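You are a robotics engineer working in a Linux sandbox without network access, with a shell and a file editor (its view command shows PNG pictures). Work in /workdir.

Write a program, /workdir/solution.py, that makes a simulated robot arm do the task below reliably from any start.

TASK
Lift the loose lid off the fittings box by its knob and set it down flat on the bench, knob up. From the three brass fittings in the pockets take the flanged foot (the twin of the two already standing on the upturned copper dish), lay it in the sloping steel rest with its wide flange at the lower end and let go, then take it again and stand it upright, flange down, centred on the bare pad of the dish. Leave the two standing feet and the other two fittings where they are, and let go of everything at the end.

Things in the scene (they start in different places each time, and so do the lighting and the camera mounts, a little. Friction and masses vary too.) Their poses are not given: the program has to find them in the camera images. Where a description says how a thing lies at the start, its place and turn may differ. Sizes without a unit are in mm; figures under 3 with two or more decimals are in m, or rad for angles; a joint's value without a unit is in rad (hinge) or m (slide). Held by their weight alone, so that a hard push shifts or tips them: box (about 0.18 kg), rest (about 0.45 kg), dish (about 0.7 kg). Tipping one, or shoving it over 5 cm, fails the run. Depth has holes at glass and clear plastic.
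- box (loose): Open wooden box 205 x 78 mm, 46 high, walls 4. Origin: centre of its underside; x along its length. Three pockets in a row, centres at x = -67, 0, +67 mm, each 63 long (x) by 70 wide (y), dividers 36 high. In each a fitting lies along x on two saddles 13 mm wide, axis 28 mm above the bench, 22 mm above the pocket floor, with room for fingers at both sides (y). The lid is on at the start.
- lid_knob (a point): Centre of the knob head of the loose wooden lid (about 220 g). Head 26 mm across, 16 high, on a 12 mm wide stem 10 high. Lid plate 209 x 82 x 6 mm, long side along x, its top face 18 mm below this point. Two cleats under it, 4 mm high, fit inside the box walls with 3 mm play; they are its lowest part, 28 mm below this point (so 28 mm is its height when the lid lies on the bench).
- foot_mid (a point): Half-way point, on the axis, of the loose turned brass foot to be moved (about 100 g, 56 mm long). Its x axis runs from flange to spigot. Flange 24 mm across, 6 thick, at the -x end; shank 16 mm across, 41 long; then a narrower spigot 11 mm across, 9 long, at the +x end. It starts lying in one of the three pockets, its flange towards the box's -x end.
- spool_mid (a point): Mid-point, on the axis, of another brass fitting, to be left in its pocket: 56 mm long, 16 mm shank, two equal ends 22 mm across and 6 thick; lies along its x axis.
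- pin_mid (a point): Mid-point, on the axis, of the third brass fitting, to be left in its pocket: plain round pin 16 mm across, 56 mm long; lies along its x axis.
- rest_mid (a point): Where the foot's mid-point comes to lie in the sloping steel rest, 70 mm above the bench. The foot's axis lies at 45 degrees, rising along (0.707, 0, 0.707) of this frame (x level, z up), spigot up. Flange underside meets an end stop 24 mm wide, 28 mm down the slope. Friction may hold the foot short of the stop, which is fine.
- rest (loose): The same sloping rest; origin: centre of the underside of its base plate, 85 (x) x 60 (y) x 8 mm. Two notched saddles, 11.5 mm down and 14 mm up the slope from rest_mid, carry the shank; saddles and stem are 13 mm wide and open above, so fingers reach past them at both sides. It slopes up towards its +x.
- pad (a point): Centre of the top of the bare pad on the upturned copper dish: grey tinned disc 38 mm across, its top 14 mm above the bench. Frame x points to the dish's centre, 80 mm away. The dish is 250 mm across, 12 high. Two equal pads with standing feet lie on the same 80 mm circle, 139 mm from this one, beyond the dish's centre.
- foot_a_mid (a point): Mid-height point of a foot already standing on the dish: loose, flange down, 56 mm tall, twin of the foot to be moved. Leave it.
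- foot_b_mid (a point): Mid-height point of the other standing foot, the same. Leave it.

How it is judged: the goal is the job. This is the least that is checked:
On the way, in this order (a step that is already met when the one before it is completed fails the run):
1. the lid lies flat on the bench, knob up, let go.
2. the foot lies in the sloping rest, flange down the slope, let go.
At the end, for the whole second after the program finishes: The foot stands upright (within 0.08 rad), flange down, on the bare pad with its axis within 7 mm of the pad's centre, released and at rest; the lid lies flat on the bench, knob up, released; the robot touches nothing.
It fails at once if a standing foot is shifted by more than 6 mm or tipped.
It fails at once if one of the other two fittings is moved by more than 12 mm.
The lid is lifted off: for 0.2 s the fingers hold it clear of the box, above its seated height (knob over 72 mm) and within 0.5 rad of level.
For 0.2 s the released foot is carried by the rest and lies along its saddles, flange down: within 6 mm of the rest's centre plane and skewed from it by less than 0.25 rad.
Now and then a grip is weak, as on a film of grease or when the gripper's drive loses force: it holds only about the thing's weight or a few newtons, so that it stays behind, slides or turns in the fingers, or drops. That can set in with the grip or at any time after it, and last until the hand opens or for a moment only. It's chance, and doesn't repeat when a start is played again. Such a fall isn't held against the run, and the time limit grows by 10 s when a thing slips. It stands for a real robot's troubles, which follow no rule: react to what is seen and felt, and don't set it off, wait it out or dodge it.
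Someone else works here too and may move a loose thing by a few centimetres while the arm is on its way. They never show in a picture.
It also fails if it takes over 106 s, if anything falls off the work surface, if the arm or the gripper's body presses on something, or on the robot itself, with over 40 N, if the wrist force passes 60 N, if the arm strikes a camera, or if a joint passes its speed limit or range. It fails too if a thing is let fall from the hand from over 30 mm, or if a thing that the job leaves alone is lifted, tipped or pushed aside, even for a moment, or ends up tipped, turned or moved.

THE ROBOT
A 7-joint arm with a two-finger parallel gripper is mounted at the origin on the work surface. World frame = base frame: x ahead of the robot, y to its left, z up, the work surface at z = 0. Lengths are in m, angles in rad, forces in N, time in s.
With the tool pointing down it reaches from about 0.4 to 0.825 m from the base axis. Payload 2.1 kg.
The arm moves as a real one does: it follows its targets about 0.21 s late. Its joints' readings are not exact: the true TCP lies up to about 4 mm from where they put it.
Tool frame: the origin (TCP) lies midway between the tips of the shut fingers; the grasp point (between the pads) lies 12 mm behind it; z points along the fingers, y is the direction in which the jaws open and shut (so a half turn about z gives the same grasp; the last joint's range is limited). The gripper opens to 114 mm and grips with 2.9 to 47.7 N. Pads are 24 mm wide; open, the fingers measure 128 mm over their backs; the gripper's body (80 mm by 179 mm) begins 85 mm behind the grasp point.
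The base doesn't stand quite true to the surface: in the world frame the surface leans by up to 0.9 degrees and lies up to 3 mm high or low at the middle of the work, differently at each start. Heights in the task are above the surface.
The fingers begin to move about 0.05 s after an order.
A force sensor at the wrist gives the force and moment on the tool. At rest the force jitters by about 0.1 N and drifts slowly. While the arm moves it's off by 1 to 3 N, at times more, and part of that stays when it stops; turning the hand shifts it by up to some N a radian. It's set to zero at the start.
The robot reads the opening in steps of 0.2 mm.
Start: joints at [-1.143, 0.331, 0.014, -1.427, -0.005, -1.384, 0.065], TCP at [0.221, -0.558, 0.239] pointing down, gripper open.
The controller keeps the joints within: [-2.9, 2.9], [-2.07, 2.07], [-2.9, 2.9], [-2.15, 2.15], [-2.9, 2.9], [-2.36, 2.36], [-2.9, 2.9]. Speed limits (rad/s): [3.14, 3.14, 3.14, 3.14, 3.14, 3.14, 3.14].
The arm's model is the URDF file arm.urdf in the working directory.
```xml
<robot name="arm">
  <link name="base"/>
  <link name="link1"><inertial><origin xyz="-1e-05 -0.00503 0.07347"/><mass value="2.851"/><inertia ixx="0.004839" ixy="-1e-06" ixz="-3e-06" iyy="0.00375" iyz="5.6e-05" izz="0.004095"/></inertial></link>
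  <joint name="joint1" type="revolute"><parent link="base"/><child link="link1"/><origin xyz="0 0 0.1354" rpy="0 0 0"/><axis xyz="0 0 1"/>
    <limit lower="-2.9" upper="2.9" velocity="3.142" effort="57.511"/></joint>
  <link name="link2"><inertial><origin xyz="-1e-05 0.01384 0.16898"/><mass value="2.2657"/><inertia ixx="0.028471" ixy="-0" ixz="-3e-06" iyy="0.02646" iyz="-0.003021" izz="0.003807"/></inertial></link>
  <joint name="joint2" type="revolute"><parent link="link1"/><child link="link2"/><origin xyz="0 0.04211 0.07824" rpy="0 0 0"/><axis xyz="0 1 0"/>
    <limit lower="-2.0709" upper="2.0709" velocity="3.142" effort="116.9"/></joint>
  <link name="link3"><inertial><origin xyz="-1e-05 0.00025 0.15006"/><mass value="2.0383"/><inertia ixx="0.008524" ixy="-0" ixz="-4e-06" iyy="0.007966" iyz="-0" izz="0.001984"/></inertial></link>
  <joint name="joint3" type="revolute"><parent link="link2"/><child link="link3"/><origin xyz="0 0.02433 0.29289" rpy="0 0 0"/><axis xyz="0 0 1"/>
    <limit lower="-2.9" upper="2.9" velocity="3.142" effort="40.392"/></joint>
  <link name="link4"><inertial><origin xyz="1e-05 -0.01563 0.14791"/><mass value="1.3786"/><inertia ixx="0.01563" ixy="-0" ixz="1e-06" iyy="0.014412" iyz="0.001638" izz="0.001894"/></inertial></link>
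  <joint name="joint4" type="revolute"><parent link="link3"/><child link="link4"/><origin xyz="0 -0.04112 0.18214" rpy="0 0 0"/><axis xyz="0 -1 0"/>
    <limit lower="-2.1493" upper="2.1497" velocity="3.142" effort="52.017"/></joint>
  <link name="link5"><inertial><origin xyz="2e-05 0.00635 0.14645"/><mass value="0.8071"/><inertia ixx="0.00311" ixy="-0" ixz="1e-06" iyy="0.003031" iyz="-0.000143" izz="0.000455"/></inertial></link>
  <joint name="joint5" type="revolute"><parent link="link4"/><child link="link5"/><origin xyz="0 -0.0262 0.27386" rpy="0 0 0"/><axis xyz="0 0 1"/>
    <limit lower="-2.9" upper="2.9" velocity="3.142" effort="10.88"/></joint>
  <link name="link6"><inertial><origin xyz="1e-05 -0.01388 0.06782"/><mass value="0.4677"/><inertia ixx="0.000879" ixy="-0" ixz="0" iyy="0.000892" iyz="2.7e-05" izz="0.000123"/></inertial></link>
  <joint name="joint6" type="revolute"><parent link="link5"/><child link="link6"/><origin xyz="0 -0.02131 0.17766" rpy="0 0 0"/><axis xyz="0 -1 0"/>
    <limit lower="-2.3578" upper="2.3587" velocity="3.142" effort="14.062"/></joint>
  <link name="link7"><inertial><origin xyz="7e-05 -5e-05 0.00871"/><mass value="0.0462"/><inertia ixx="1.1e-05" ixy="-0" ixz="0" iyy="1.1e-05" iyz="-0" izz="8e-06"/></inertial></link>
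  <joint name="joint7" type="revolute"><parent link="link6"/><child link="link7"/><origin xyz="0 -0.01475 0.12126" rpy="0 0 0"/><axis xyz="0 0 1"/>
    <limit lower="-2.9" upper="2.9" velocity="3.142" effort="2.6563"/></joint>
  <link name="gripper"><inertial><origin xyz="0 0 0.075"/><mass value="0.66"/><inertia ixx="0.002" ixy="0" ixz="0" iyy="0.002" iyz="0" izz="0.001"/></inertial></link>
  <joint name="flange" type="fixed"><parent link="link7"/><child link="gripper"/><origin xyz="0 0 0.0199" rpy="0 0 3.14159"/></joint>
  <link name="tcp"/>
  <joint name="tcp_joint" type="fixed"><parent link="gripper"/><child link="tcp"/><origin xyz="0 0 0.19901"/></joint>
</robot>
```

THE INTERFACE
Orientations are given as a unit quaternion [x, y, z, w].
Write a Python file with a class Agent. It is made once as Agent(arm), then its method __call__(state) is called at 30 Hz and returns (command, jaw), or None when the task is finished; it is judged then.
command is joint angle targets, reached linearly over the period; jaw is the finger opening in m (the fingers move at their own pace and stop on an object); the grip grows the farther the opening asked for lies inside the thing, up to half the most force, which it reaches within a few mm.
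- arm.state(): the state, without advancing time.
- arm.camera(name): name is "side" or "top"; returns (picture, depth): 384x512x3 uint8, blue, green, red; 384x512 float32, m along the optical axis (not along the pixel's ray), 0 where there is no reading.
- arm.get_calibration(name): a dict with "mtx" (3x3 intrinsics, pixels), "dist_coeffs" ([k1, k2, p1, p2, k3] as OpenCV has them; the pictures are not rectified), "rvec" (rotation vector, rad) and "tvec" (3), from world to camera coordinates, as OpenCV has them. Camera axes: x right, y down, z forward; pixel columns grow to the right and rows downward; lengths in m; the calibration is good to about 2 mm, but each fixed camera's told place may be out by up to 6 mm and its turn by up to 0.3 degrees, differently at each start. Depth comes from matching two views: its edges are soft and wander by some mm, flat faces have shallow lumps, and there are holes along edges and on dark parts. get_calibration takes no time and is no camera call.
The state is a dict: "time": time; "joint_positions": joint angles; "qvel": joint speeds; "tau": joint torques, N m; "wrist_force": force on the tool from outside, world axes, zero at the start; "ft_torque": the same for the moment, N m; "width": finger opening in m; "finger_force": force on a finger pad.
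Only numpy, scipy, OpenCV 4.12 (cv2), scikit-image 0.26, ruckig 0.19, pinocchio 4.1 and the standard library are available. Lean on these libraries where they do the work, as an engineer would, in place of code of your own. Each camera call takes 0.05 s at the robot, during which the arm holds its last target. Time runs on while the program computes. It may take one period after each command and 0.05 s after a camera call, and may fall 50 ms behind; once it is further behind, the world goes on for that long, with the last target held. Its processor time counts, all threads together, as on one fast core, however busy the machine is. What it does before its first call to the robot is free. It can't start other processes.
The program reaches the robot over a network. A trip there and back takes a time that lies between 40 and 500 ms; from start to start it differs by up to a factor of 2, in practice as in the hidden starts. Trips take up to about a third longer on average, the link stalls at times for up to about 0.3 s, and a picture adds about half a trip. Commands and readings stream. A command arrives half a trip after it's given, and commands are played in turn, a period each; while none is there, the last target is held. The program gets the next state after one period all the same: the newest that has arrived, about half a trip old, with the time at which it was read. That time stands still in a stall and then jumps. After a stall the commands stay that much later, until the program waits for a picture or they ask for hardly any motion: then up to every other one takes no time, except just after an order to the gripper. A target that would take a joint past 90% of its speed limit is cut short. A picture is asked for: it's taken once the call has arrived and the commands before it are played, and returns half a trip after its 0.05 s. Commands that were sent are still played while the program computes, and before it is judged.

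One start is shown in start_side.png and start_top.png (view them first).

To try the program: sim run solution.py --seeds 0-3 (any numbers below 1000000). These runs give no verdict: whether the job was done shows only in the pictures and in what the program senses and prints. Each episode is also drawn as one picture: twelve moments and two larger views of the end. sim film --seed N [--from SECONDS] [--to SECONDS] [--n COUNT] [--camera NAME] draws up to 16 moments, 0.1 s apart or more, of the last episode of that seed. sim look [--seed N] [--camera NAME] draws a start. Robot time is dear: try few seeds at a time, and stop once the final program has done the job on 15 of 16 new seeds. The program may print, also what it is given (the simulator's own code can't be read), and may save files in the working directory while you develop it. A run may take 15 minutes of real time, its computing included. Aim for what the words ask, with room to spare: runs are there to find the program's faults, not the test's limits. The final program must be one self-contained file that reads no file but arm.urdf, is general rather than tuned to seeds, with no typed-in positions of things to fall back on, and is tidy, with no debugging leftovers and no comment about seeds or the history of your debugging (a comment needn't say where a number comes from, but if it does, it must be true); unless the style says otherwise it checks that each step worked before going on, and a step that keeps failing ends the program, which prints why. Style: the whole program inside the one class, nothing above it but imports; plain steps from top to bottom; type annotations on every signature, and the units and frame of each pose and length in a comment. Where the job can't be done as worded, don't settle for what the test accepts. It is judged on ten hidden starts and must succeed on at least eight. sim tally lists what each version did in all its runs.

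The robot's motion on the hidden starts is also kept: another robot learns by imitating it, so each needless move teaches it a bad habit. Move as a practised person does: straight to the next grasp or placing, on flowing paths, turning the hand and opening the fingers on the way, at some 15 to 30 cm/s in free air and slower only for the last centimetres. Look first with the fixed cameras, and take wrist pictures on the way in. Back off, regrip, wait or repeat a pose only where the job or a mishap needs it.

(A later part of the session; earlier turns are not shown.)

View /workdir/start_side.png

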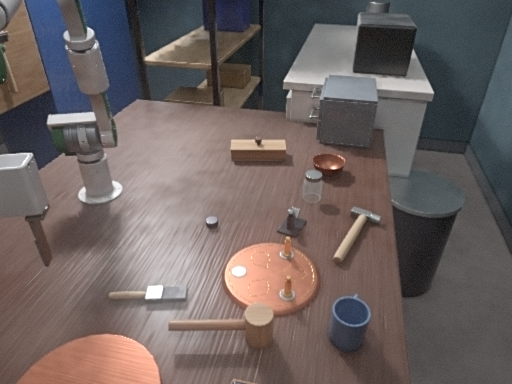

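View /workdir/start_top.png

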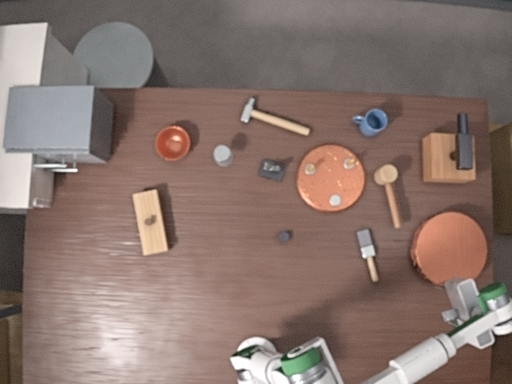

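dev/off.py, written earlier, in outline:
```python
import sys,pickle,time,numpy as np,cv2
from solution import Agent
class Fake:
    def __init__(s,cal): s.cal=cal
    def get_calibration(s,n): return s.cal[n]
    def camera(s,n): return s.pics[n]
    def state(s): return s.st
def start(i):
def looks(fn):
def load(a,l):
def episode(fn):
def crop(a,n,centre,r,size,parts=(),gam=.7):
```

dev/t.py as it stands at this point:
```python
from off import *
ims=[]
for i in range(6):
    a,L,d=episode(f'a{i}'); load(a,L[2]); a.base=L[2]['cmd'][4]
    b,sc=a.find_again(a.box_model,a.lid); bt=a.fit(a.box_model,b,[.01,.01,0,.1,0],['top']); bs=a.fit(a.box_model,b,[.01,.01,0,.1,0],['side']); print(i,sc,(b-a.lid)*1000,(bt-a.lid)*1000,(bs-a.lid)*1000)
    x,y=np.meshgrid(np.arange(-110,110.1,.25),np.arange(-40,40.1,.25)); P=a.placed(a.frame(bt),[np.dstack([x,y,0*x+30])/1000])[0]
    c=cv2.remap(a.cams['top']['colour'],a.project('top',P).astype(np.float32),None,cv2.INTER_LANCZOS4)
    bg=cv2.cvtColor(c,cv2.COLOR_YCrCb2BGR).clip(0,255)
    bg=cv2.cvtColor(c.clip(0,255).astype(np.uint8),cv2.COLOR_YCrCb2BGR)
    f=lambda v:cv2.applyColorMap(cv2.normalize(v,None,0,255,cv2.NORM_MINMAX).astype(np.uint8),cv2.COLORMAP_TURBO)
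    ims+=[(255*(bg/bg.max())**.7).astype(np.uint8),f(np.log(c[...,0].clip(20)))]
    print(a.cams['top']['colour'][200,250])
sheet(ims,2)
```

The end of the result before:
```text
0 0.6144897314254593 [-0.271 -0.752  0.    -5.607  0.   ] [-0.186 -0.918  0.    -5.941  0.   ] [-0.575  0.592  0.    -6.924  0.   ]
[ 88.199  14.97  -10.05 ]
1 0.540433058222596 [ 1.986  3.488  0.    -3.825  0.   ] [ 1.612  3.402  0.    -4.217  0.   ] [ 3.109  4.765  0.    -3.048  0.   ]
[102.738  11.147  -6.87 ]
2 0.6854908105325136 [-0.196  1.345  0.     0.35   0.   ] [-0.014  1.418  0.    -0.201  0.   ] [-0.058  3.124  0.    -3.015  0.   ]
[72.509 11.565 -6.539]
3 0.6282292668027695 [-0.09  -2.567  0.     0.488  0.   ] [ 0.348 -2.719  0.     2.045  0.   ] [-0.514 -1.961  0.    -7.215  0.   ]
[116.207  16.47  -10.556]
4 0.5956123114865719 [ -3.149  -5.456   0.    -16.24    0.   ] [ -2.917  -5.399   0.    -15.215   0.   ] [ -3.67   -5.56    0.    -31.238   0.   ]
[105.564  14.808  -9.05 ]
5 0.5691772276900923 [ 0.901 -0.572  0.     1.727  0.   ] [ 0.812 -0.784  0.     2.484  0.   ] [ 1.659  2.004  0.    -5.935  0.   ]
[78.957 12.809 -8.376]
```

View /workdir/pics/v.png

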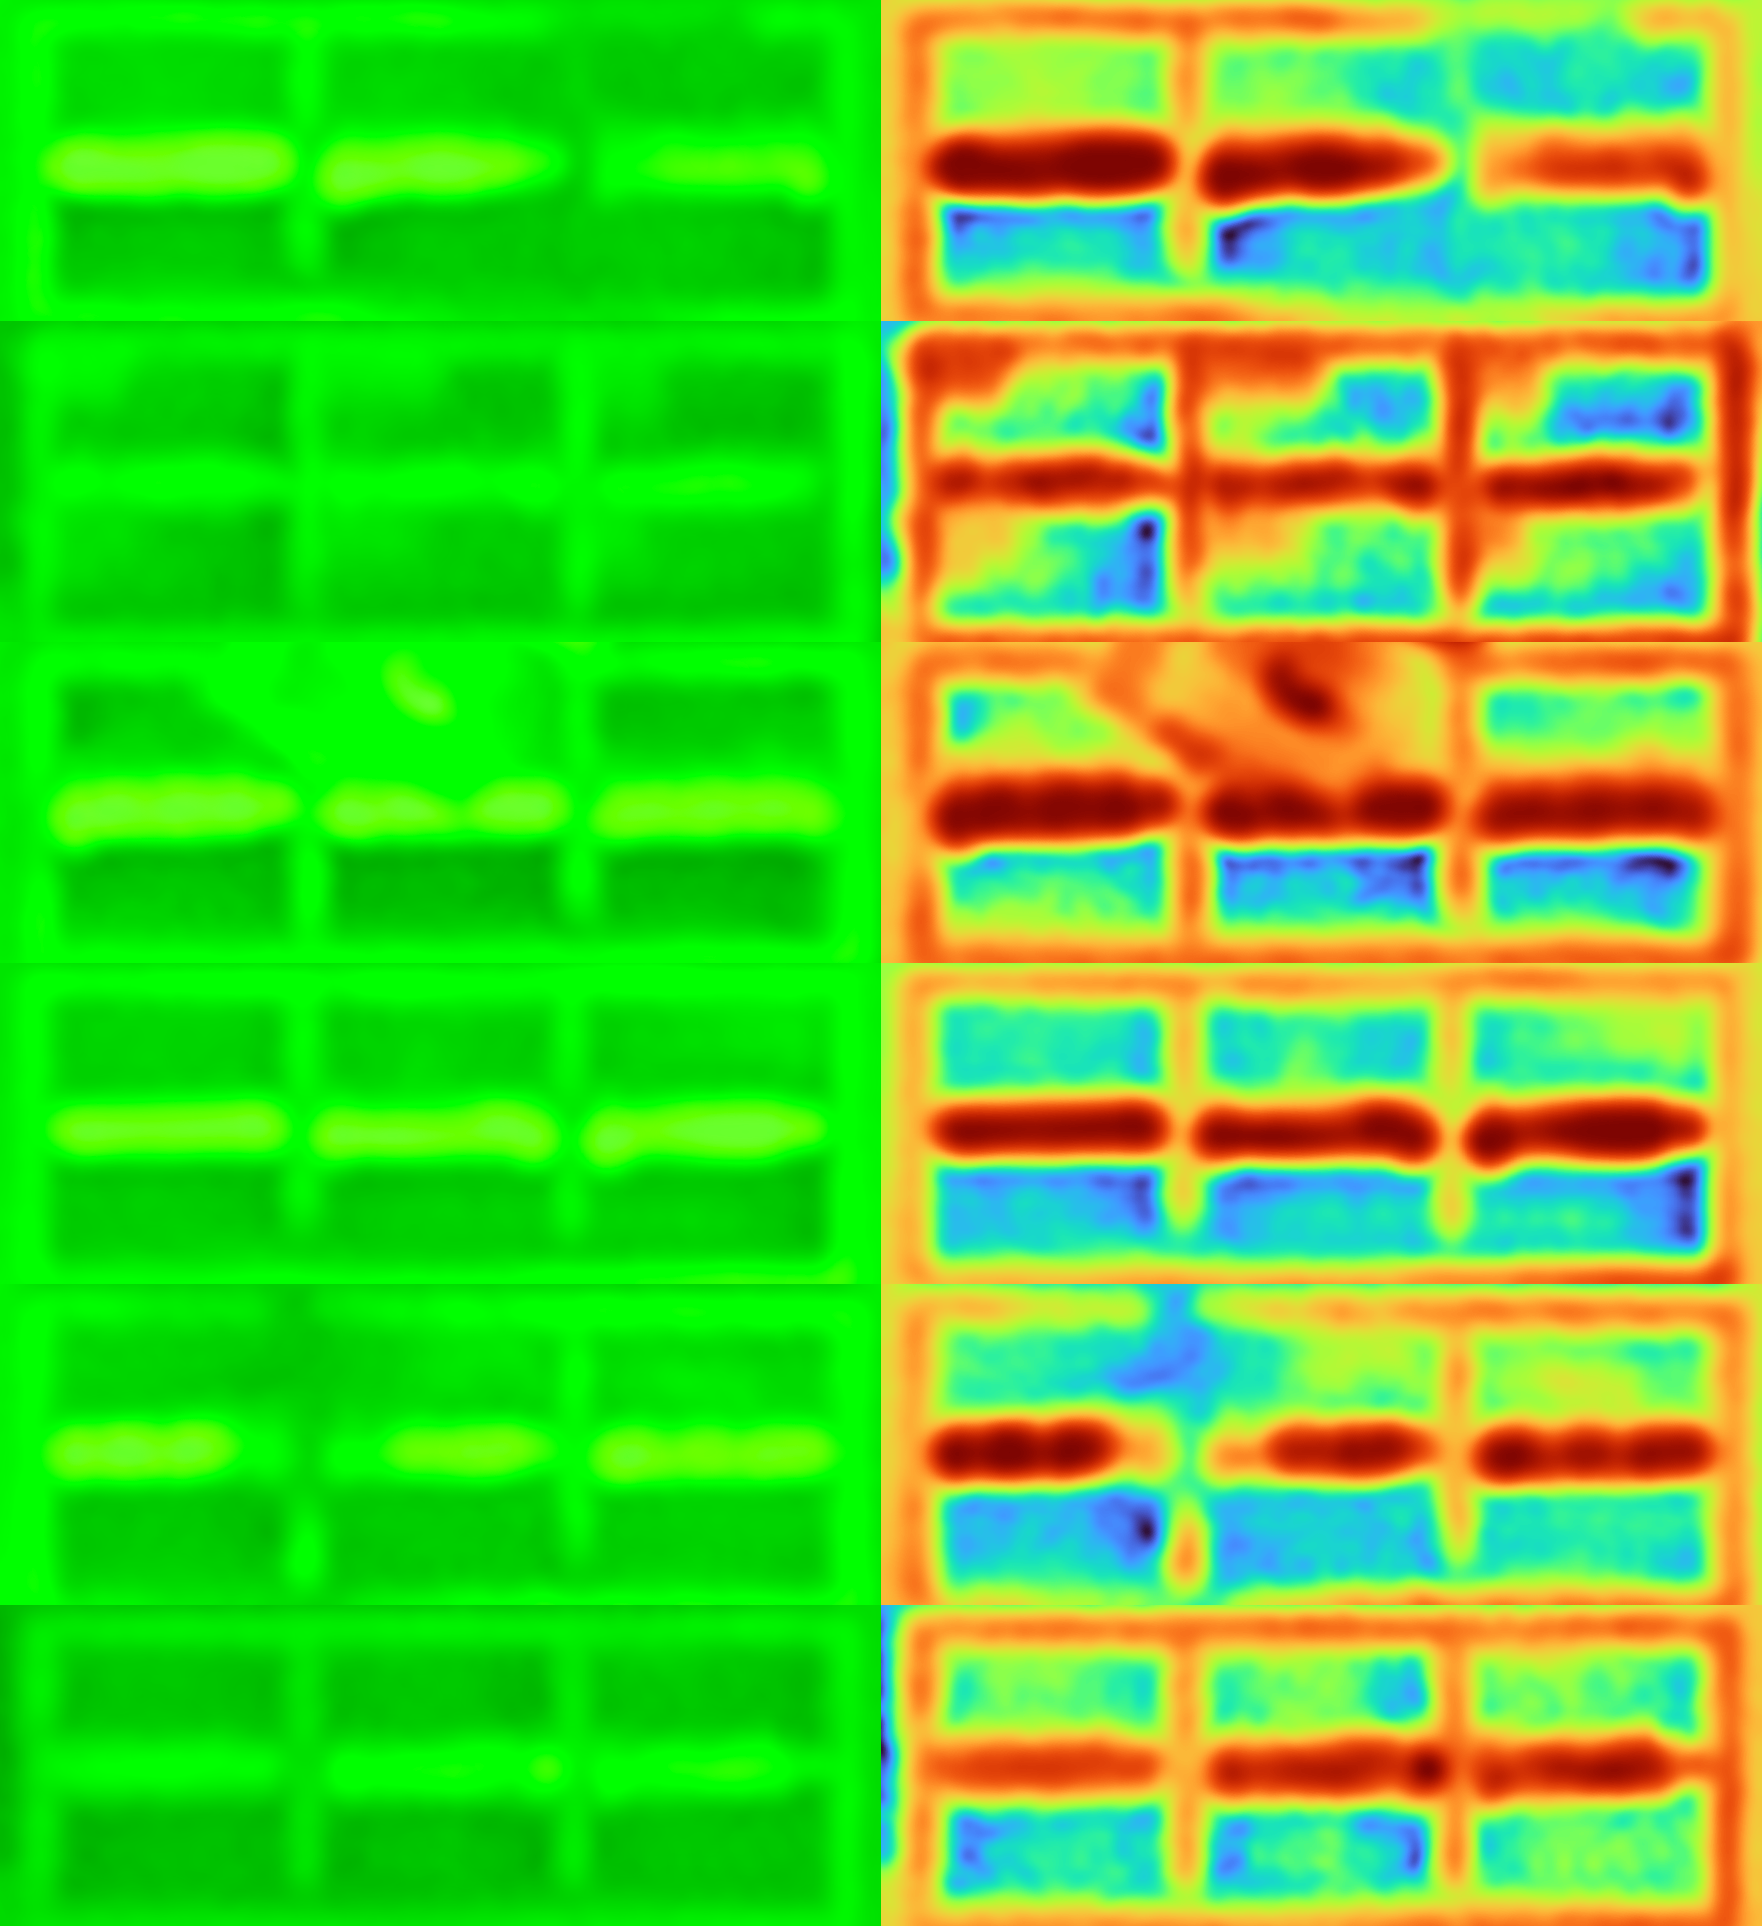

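```bash
cd /workdir; export OMP_NUM_THREADS=1; cat > dev/t.py <<'E'
from off import *
ims=[]
for i in range(6):
    a,L,d=episode(f'a{i}'); load(a,L[2]); a.base=L[2]['cmd'][4]
    b,sc=a.find_again(a.box_model,a.lid)
    x,y=np.meshgrid(np.arange(-110,110.1,.5),np.arange(-25,25.1,.5)); P=a.placed(a.frame(b),[np.dstack([x,y,0*x+30])/1000])[0]
    c=cv2.remap(a.cams['top']['colour'],a.project('top',P).astype(np.float32),None,cv2.INTER_LANCZOS4)
    bg=cv2.cvtColor(c,cv2.COLOR_YCrCb2BGR).clip(1,255)
    f=lambda v:cv2.resize(cv2.applyColorMap(cv2.normalize(v,None,0,255,cv2.NORM_MINMAX).astype(np.uint8),cv2.COLORMAP_TURBO),None,fx=1.45,fy=1.45)
    wood=c[abs(y)>17].mean(0); yel=-c[...,2]+c[...,1]*wood[2]/wood[1]; hue=np.arctan2(-c[...,2],c[...,1]); print(wood,c[50].mean(0))
    ims+=[f(yel),f(hue.clip(.4,1.4)),f(yel/yel.max(0))]
    pl=[]
    for v in (yel,c[...,0]-np.percentile(c[...,0],15,axis=0),c[...,0]**2.2-np.percentile(c[...,0]**2.2,15,axis=0)):
        v=v[14:-14]; w=(v/v.max(0)).clip(0).sum(0)*.5; im=f(yel)*0
        for k in(10,15,20,25): cv2.line(im,(0,146-(k-5)*6),(700,146-(k-5)*6),(60,60,60))
        for k in(-92,-42,-25,25,42,92): cv2.line(im,(int((k+110)*2.9),0),(int((k+110)*2.9),150),(60,60,160))
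        cv2.polylines(im,[np.c_[np.arange(len(w))*1.45,146-(w-5)*6].astype(np.int32)],False,(255,255,255)); ims.append(im)
sheet(ims,3)
E
python dev/t.py
```

View /workdir/pics/v.png

```text
[ 76.295  18.563 -14.789] [195.2    15.406 -26.076]
[ 77.363  16.935 -12.547] [136.63   19.528 -20.499]
[ 82.828  13.991 -14.042] [208.686  14.786 -27.056]
[ 80.165  15.076 -12.329] [209.501  14.008 -25.561]
[ 82.185  17.261 -13.934] [187.416  18.541 -26.754]
[57.311 12.743 -9.788] [134.237  16.919 -20.482]
```

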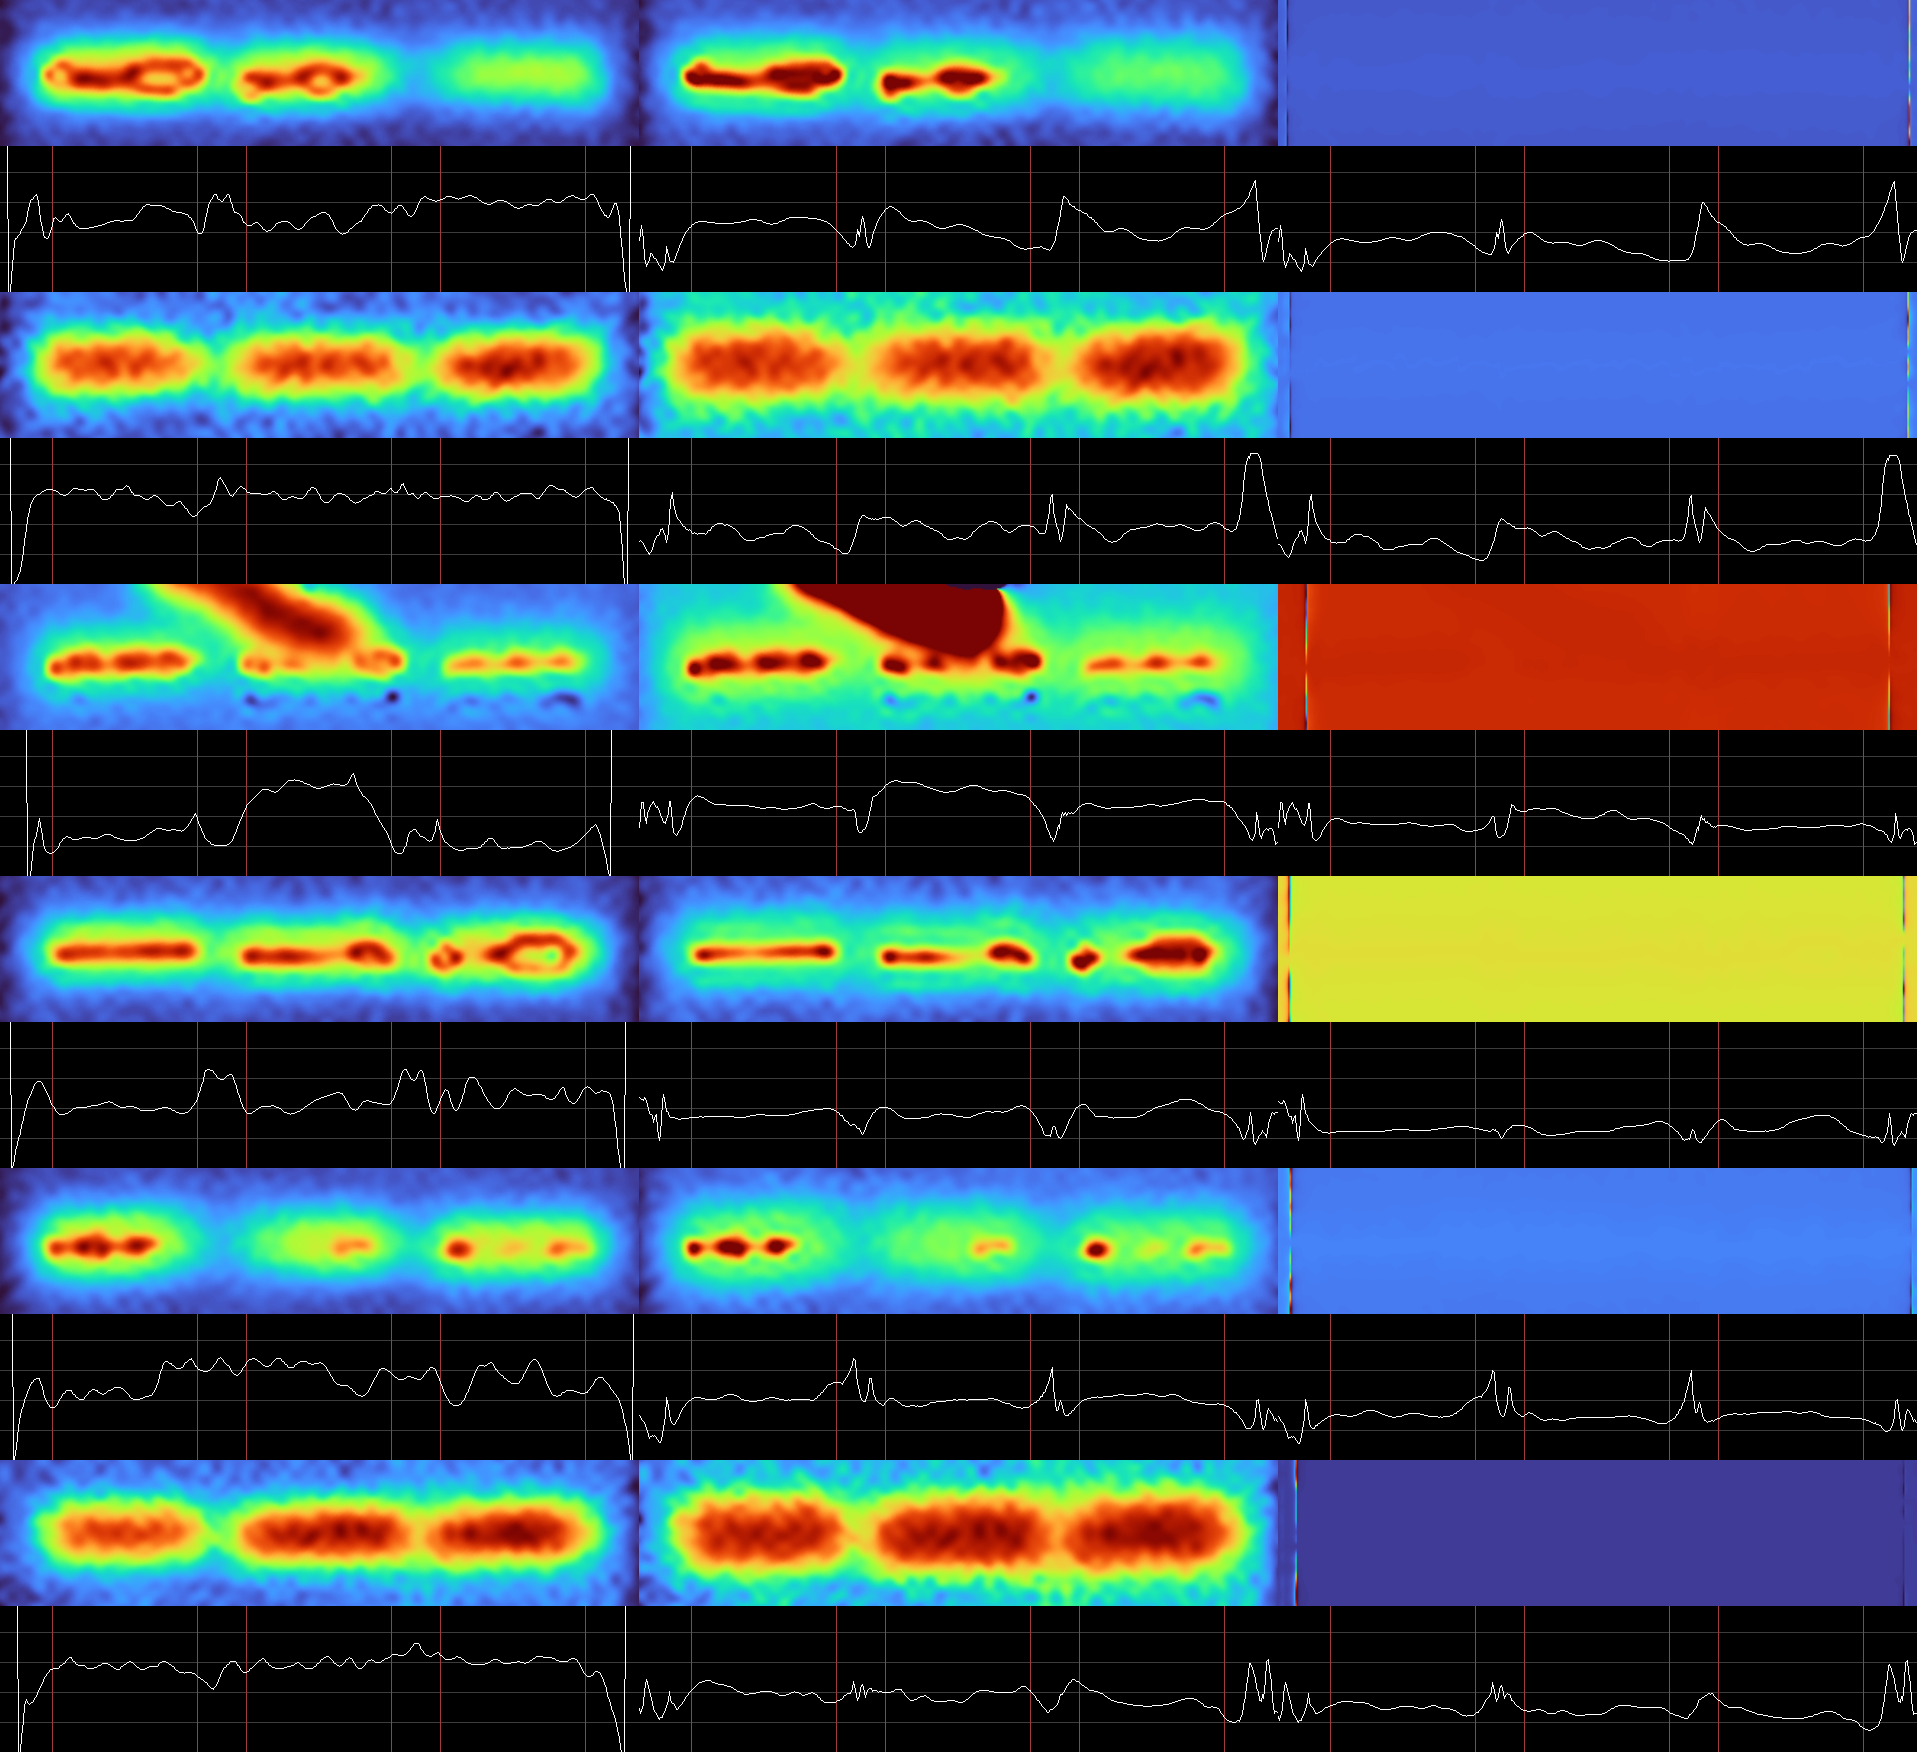

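```bash
cd /workdir; export OMP_NUM_THREADS=1; cat > dev/ident.py <<'E'
from off import *
import itertools
def hats(v,knots): return (1-abs(v[...,None]-knots)/(knots[1]-knots[0])).clip(0)
KIND={'foot':(12,5.5),'back':(5.5,12),'spool':(11,11),'pin':(8,8)}
def misfits(a,box,GAM=1.,SIG=.9,NU=5,NG=5,NB=3,XL=28,YL=19,WP=0.,SH=0.,show=None,DX=(-1.5,0,1.5),REG=.3):
    cam=a.cams['top']; out=np.zeros((3,4)); S=3
    for i,off in enumerate((-.067,0,.067)):
        F=a.frame(a.shifted(box,off,.028)); win=a.window('top',a.placed(F,[a.block((-28,28),(-12,12),(0,))]))
        Y=cam['colour'][win][...,0]; h,w=Y.shape
        e=(cam['pose'][:3,3]-F[:3,3])@F[:3,:3]; rays=cv2.resize(cam['rays'][win],None,fx=S,fy=S)@(cam['pose'][:3,:3].T@F[:3,:3]).astype(np.float32)
        t=rays/rays[...,2:]; x,y=(1000*(e[k]-e[2]*t[...,k]) for k in(0,1)); d=y/np.hypot(1,t[...,1])
        def down(A):
            A=cv2.GaussianBlur(A.reshape(h,S,w,S,-1).mean((1,3)).astype(np.float32),(0,0),SIG)
            return A
        xs,ys=x[1::S,1::S],y[1::S,1::S]; m=(abs(xs+8*t[1::S,1::S,0])<XL)&(abs(ys)<YL); I=(Y[m]/100)**GAM; W=(Y[m]/100)**(1-GAM-WP)
        bg=(hats(xs[m],np.linspace(-30,30,NB))[:,:,None]*hats(ys[m],np.linspace(-20,20,3))[:,None]).reshape(m.sum(),-1)
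        wall=down(np.dstack([x+8*t[...,0]<-31.5,x+8*t[...,0]>31.5]))[m]
        gx=hats(xs[m],np.linspace(-30,30,NG))
        for j,(k,(r0,r1)) in enumerate(KIND.items()):
            best=1e9
            for dx in DX:
                u=np.full(x.shape,9.)
                for r,lo,hi in sorted(((r0,-28,-19 if r0<8 else -22),(8,-19 if r0<8 else -22,19 if r1<8 else 22),(r1,19 if r1<8 else 22,28))):
                    xt=x-dx+t[...,0]*np.sqrt((r*r-d*d).clip(0)); hit=(abs(d)<r)&(xt>lo)&(xt<hi); u[hit]=d[hit]/r
                B=down(hats(u,np.linspace(-1,1,NU))*(abs(u)<1)[...,None])[m]; BG=np.c_[bg*(1-B.sum(1))[:,None],wall]
                g=np.ones(len(I))
                for it in range(3):
                    A=np.c_[B*g[:,None],BG]*W[:,None]; c=np.linalg.solve(A.T@A+1e-4*np.eye(A.shape[1]),A.T@(I*W)); s=B@c[:NU]
                    A=np.c_[gx*s[:,None],BG]*W[:,None]; c=np.linalg.solve(A.T@A+np.diag([REG]*NG+[1e-4]*BG.shape[1]),A.T@((I-s)*W)); g=1+gx@c[:NG]
                r=(I-s)*W-A@c; v=np.mean(r**2)+REG*(c[:NG]**2).sum()/len(r)
                if v<best: best=v; pred=Y*0; pred[m]=100*((I-r/W).clip(0))**(1/GAM)
            out[i,j]=np.log(best)
            if show is not None:
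                if j==0: show.append(Y*m)
                show.append(pred)
    return out
def decide(o):
    sc=np.array([[min(o[i,dr]+o[j,2]+o[k,3] for j,k in itertools.permutations(set(range(3))-{i})) for dr in(0,1)] for i in range(3)])
    return sc
if __name__=='__main__':
    truth={'a0':1,'a1':0,'a2':0,'a3':2,'a4':1,'a5':2}; D=[]
    for fn in truth:
        a,L,d=episode(fn); load(a,L[2]); a.base=L[2]['cmd'][4]; D.append((a,a.find_again(a.box_model,a.lid)[0],truth[fn]))
    for n,var in enumerate(eval(sys.argv[1])):
        M=[];show=[];t=time.process_time()
        for a,b,tr in D:
            o=misfits(a,b,show=show,**var); sc=decide(o); r=sc[tr,0]; sc[tr,0]=9; M.append(sc.min()-r)
            if n==0: print((o-o.min(1,keepdims=True)).round(2).tolist(),o.min(1))
        print(var,np.array(M).round(2),round((time.process_time()-t)/len(D),3))
        if n==0: sheet([cv2.resize(x,(120,150),interpolation=cv2.INTER_NEAREST).clip(0,255).astype(np.uint8) for x in show],15)
E
python dev/ident.py "[{},dict(GAM=1.6),dict(GAM=2.2),dict(GAM=.5),dict(SIG=.7),dict(SIG=1.1),dict(NU=7),dict(NU=4),dict(NG=3),dict(NG=8),dict(NB=5),dict(XL=26),dict(XL=30),dict(YL=15),dict(WP=1),dict(WP=1,GAM=2.2),dict(WP=.5,GAM=1.6),dict(DX=(0,)),dict(REG=.03)]"
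```

View /workdir/pics/v.png

```text
[[0.7, 0.86, 0.82, 0.0], [0.0, 0.85, 0.08, 0.44], [1.15, 0.0, 0.09, 0.55]] [-5.027 -4.79  -6.187]
[[0.0, 0.41, 0.29, 0.06], [0.15, 0.19, 0.0, 0.01], [0.0, 0.23, 0.13, 0.0]] [-6.022 -6.079 -5.811]
[[0.0, 1.0, 0.62, 0.41], [0.37, 0.58, 0.35, 0.0], [0.35, 0.63, 0.0, 0.06]] [-4.753 -4.577 -5.09 ]
[[0.53, 0.82, 0.37, 0.0], [0.69, 0.49, 0.0, 0.26], [0.0, 1.11, 0.6, 0.47]] [-5.704 -5.068 -4.696]
[[0.0, 0.32, 0.09, 0.02], [0.0, 0.53, 0.44, 0.04], [0.44, 1.08, 0.42, 0.0]] [-4.635 -5.538 -5.518]
[[0.31, 0.66, 0.51, 0.0], [0.4, 0.37, 0.24, 0.0], [0.0, 0.77, 0.53, 0.43]] [-6.976 -5.938 -6.143]
{} [-0.01  0.06  0.78  1.    0.35  0.6 ] 0.025
{'GAM': 1.6} [0.15 0.08 0.87 1.2  0.36 0.69] 0.025
{'GAM': 2.2} [0.34 0.13 0.79 1.35 0.39 0.8 ] 0.024
{'GAM': 0.5} [-0.06  0.07  0.55  0.83  0.27  0.6 ] 0.024
{'SIG': 0.7} [0.14 0.06 0.79 0.98 0.3  0.55] 0.024
{'SIG': 1.1} [0.01 0.02 0.68 0.91 0.15 0.7 ] 0.024
{'NU': 7} [0.04 0.02 0.87 0.92 0.33 0.57] 0.026
{'NU': 4} [-0.03  0.06  0.77  1.    0.35  0.56] 0.023
{'NG': 3} [0.11 0.17 0.86 1.16 0.51 1.  ] 0.024
{'NG': 8} [0.16 0.01 0.94 0.98 0.56 0.85] 0.024
{'NB': 5} [-0.07  0.06  0.65  0.49  0.16  0.6 ] 0.025
{'XL': 26} [0.05 0.2  0.58 0.94 0.27 0.63] 0.024
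{'XL': 30} [0.41 0.08 0.55 1.08 0.28 0.67] 0.024
{'YL': 15} [-0.05  0.12  0.8   0.96  0.34  0.73] 0.023
{'WP': 1} [0.22 0.07 1.02 1.24 0.24 0.68] 0.024
{'WP': 1, 'GAM': 2.2} [0.5  0.23 0.74 1.49 0.23 0.83] 0.023
{'WP': 0.5, 'GAM': 1.6} [0.28 0.11 0.99 1.36 0.32 0.81] 0.023
{'DX': (0,)} [0.46 0.12 0.78 1.04 0.47 0.63] 0.009
{'REG': 0.03} [0.04 0.06 0.78 0.97 0.41 0.51] 0.024
```

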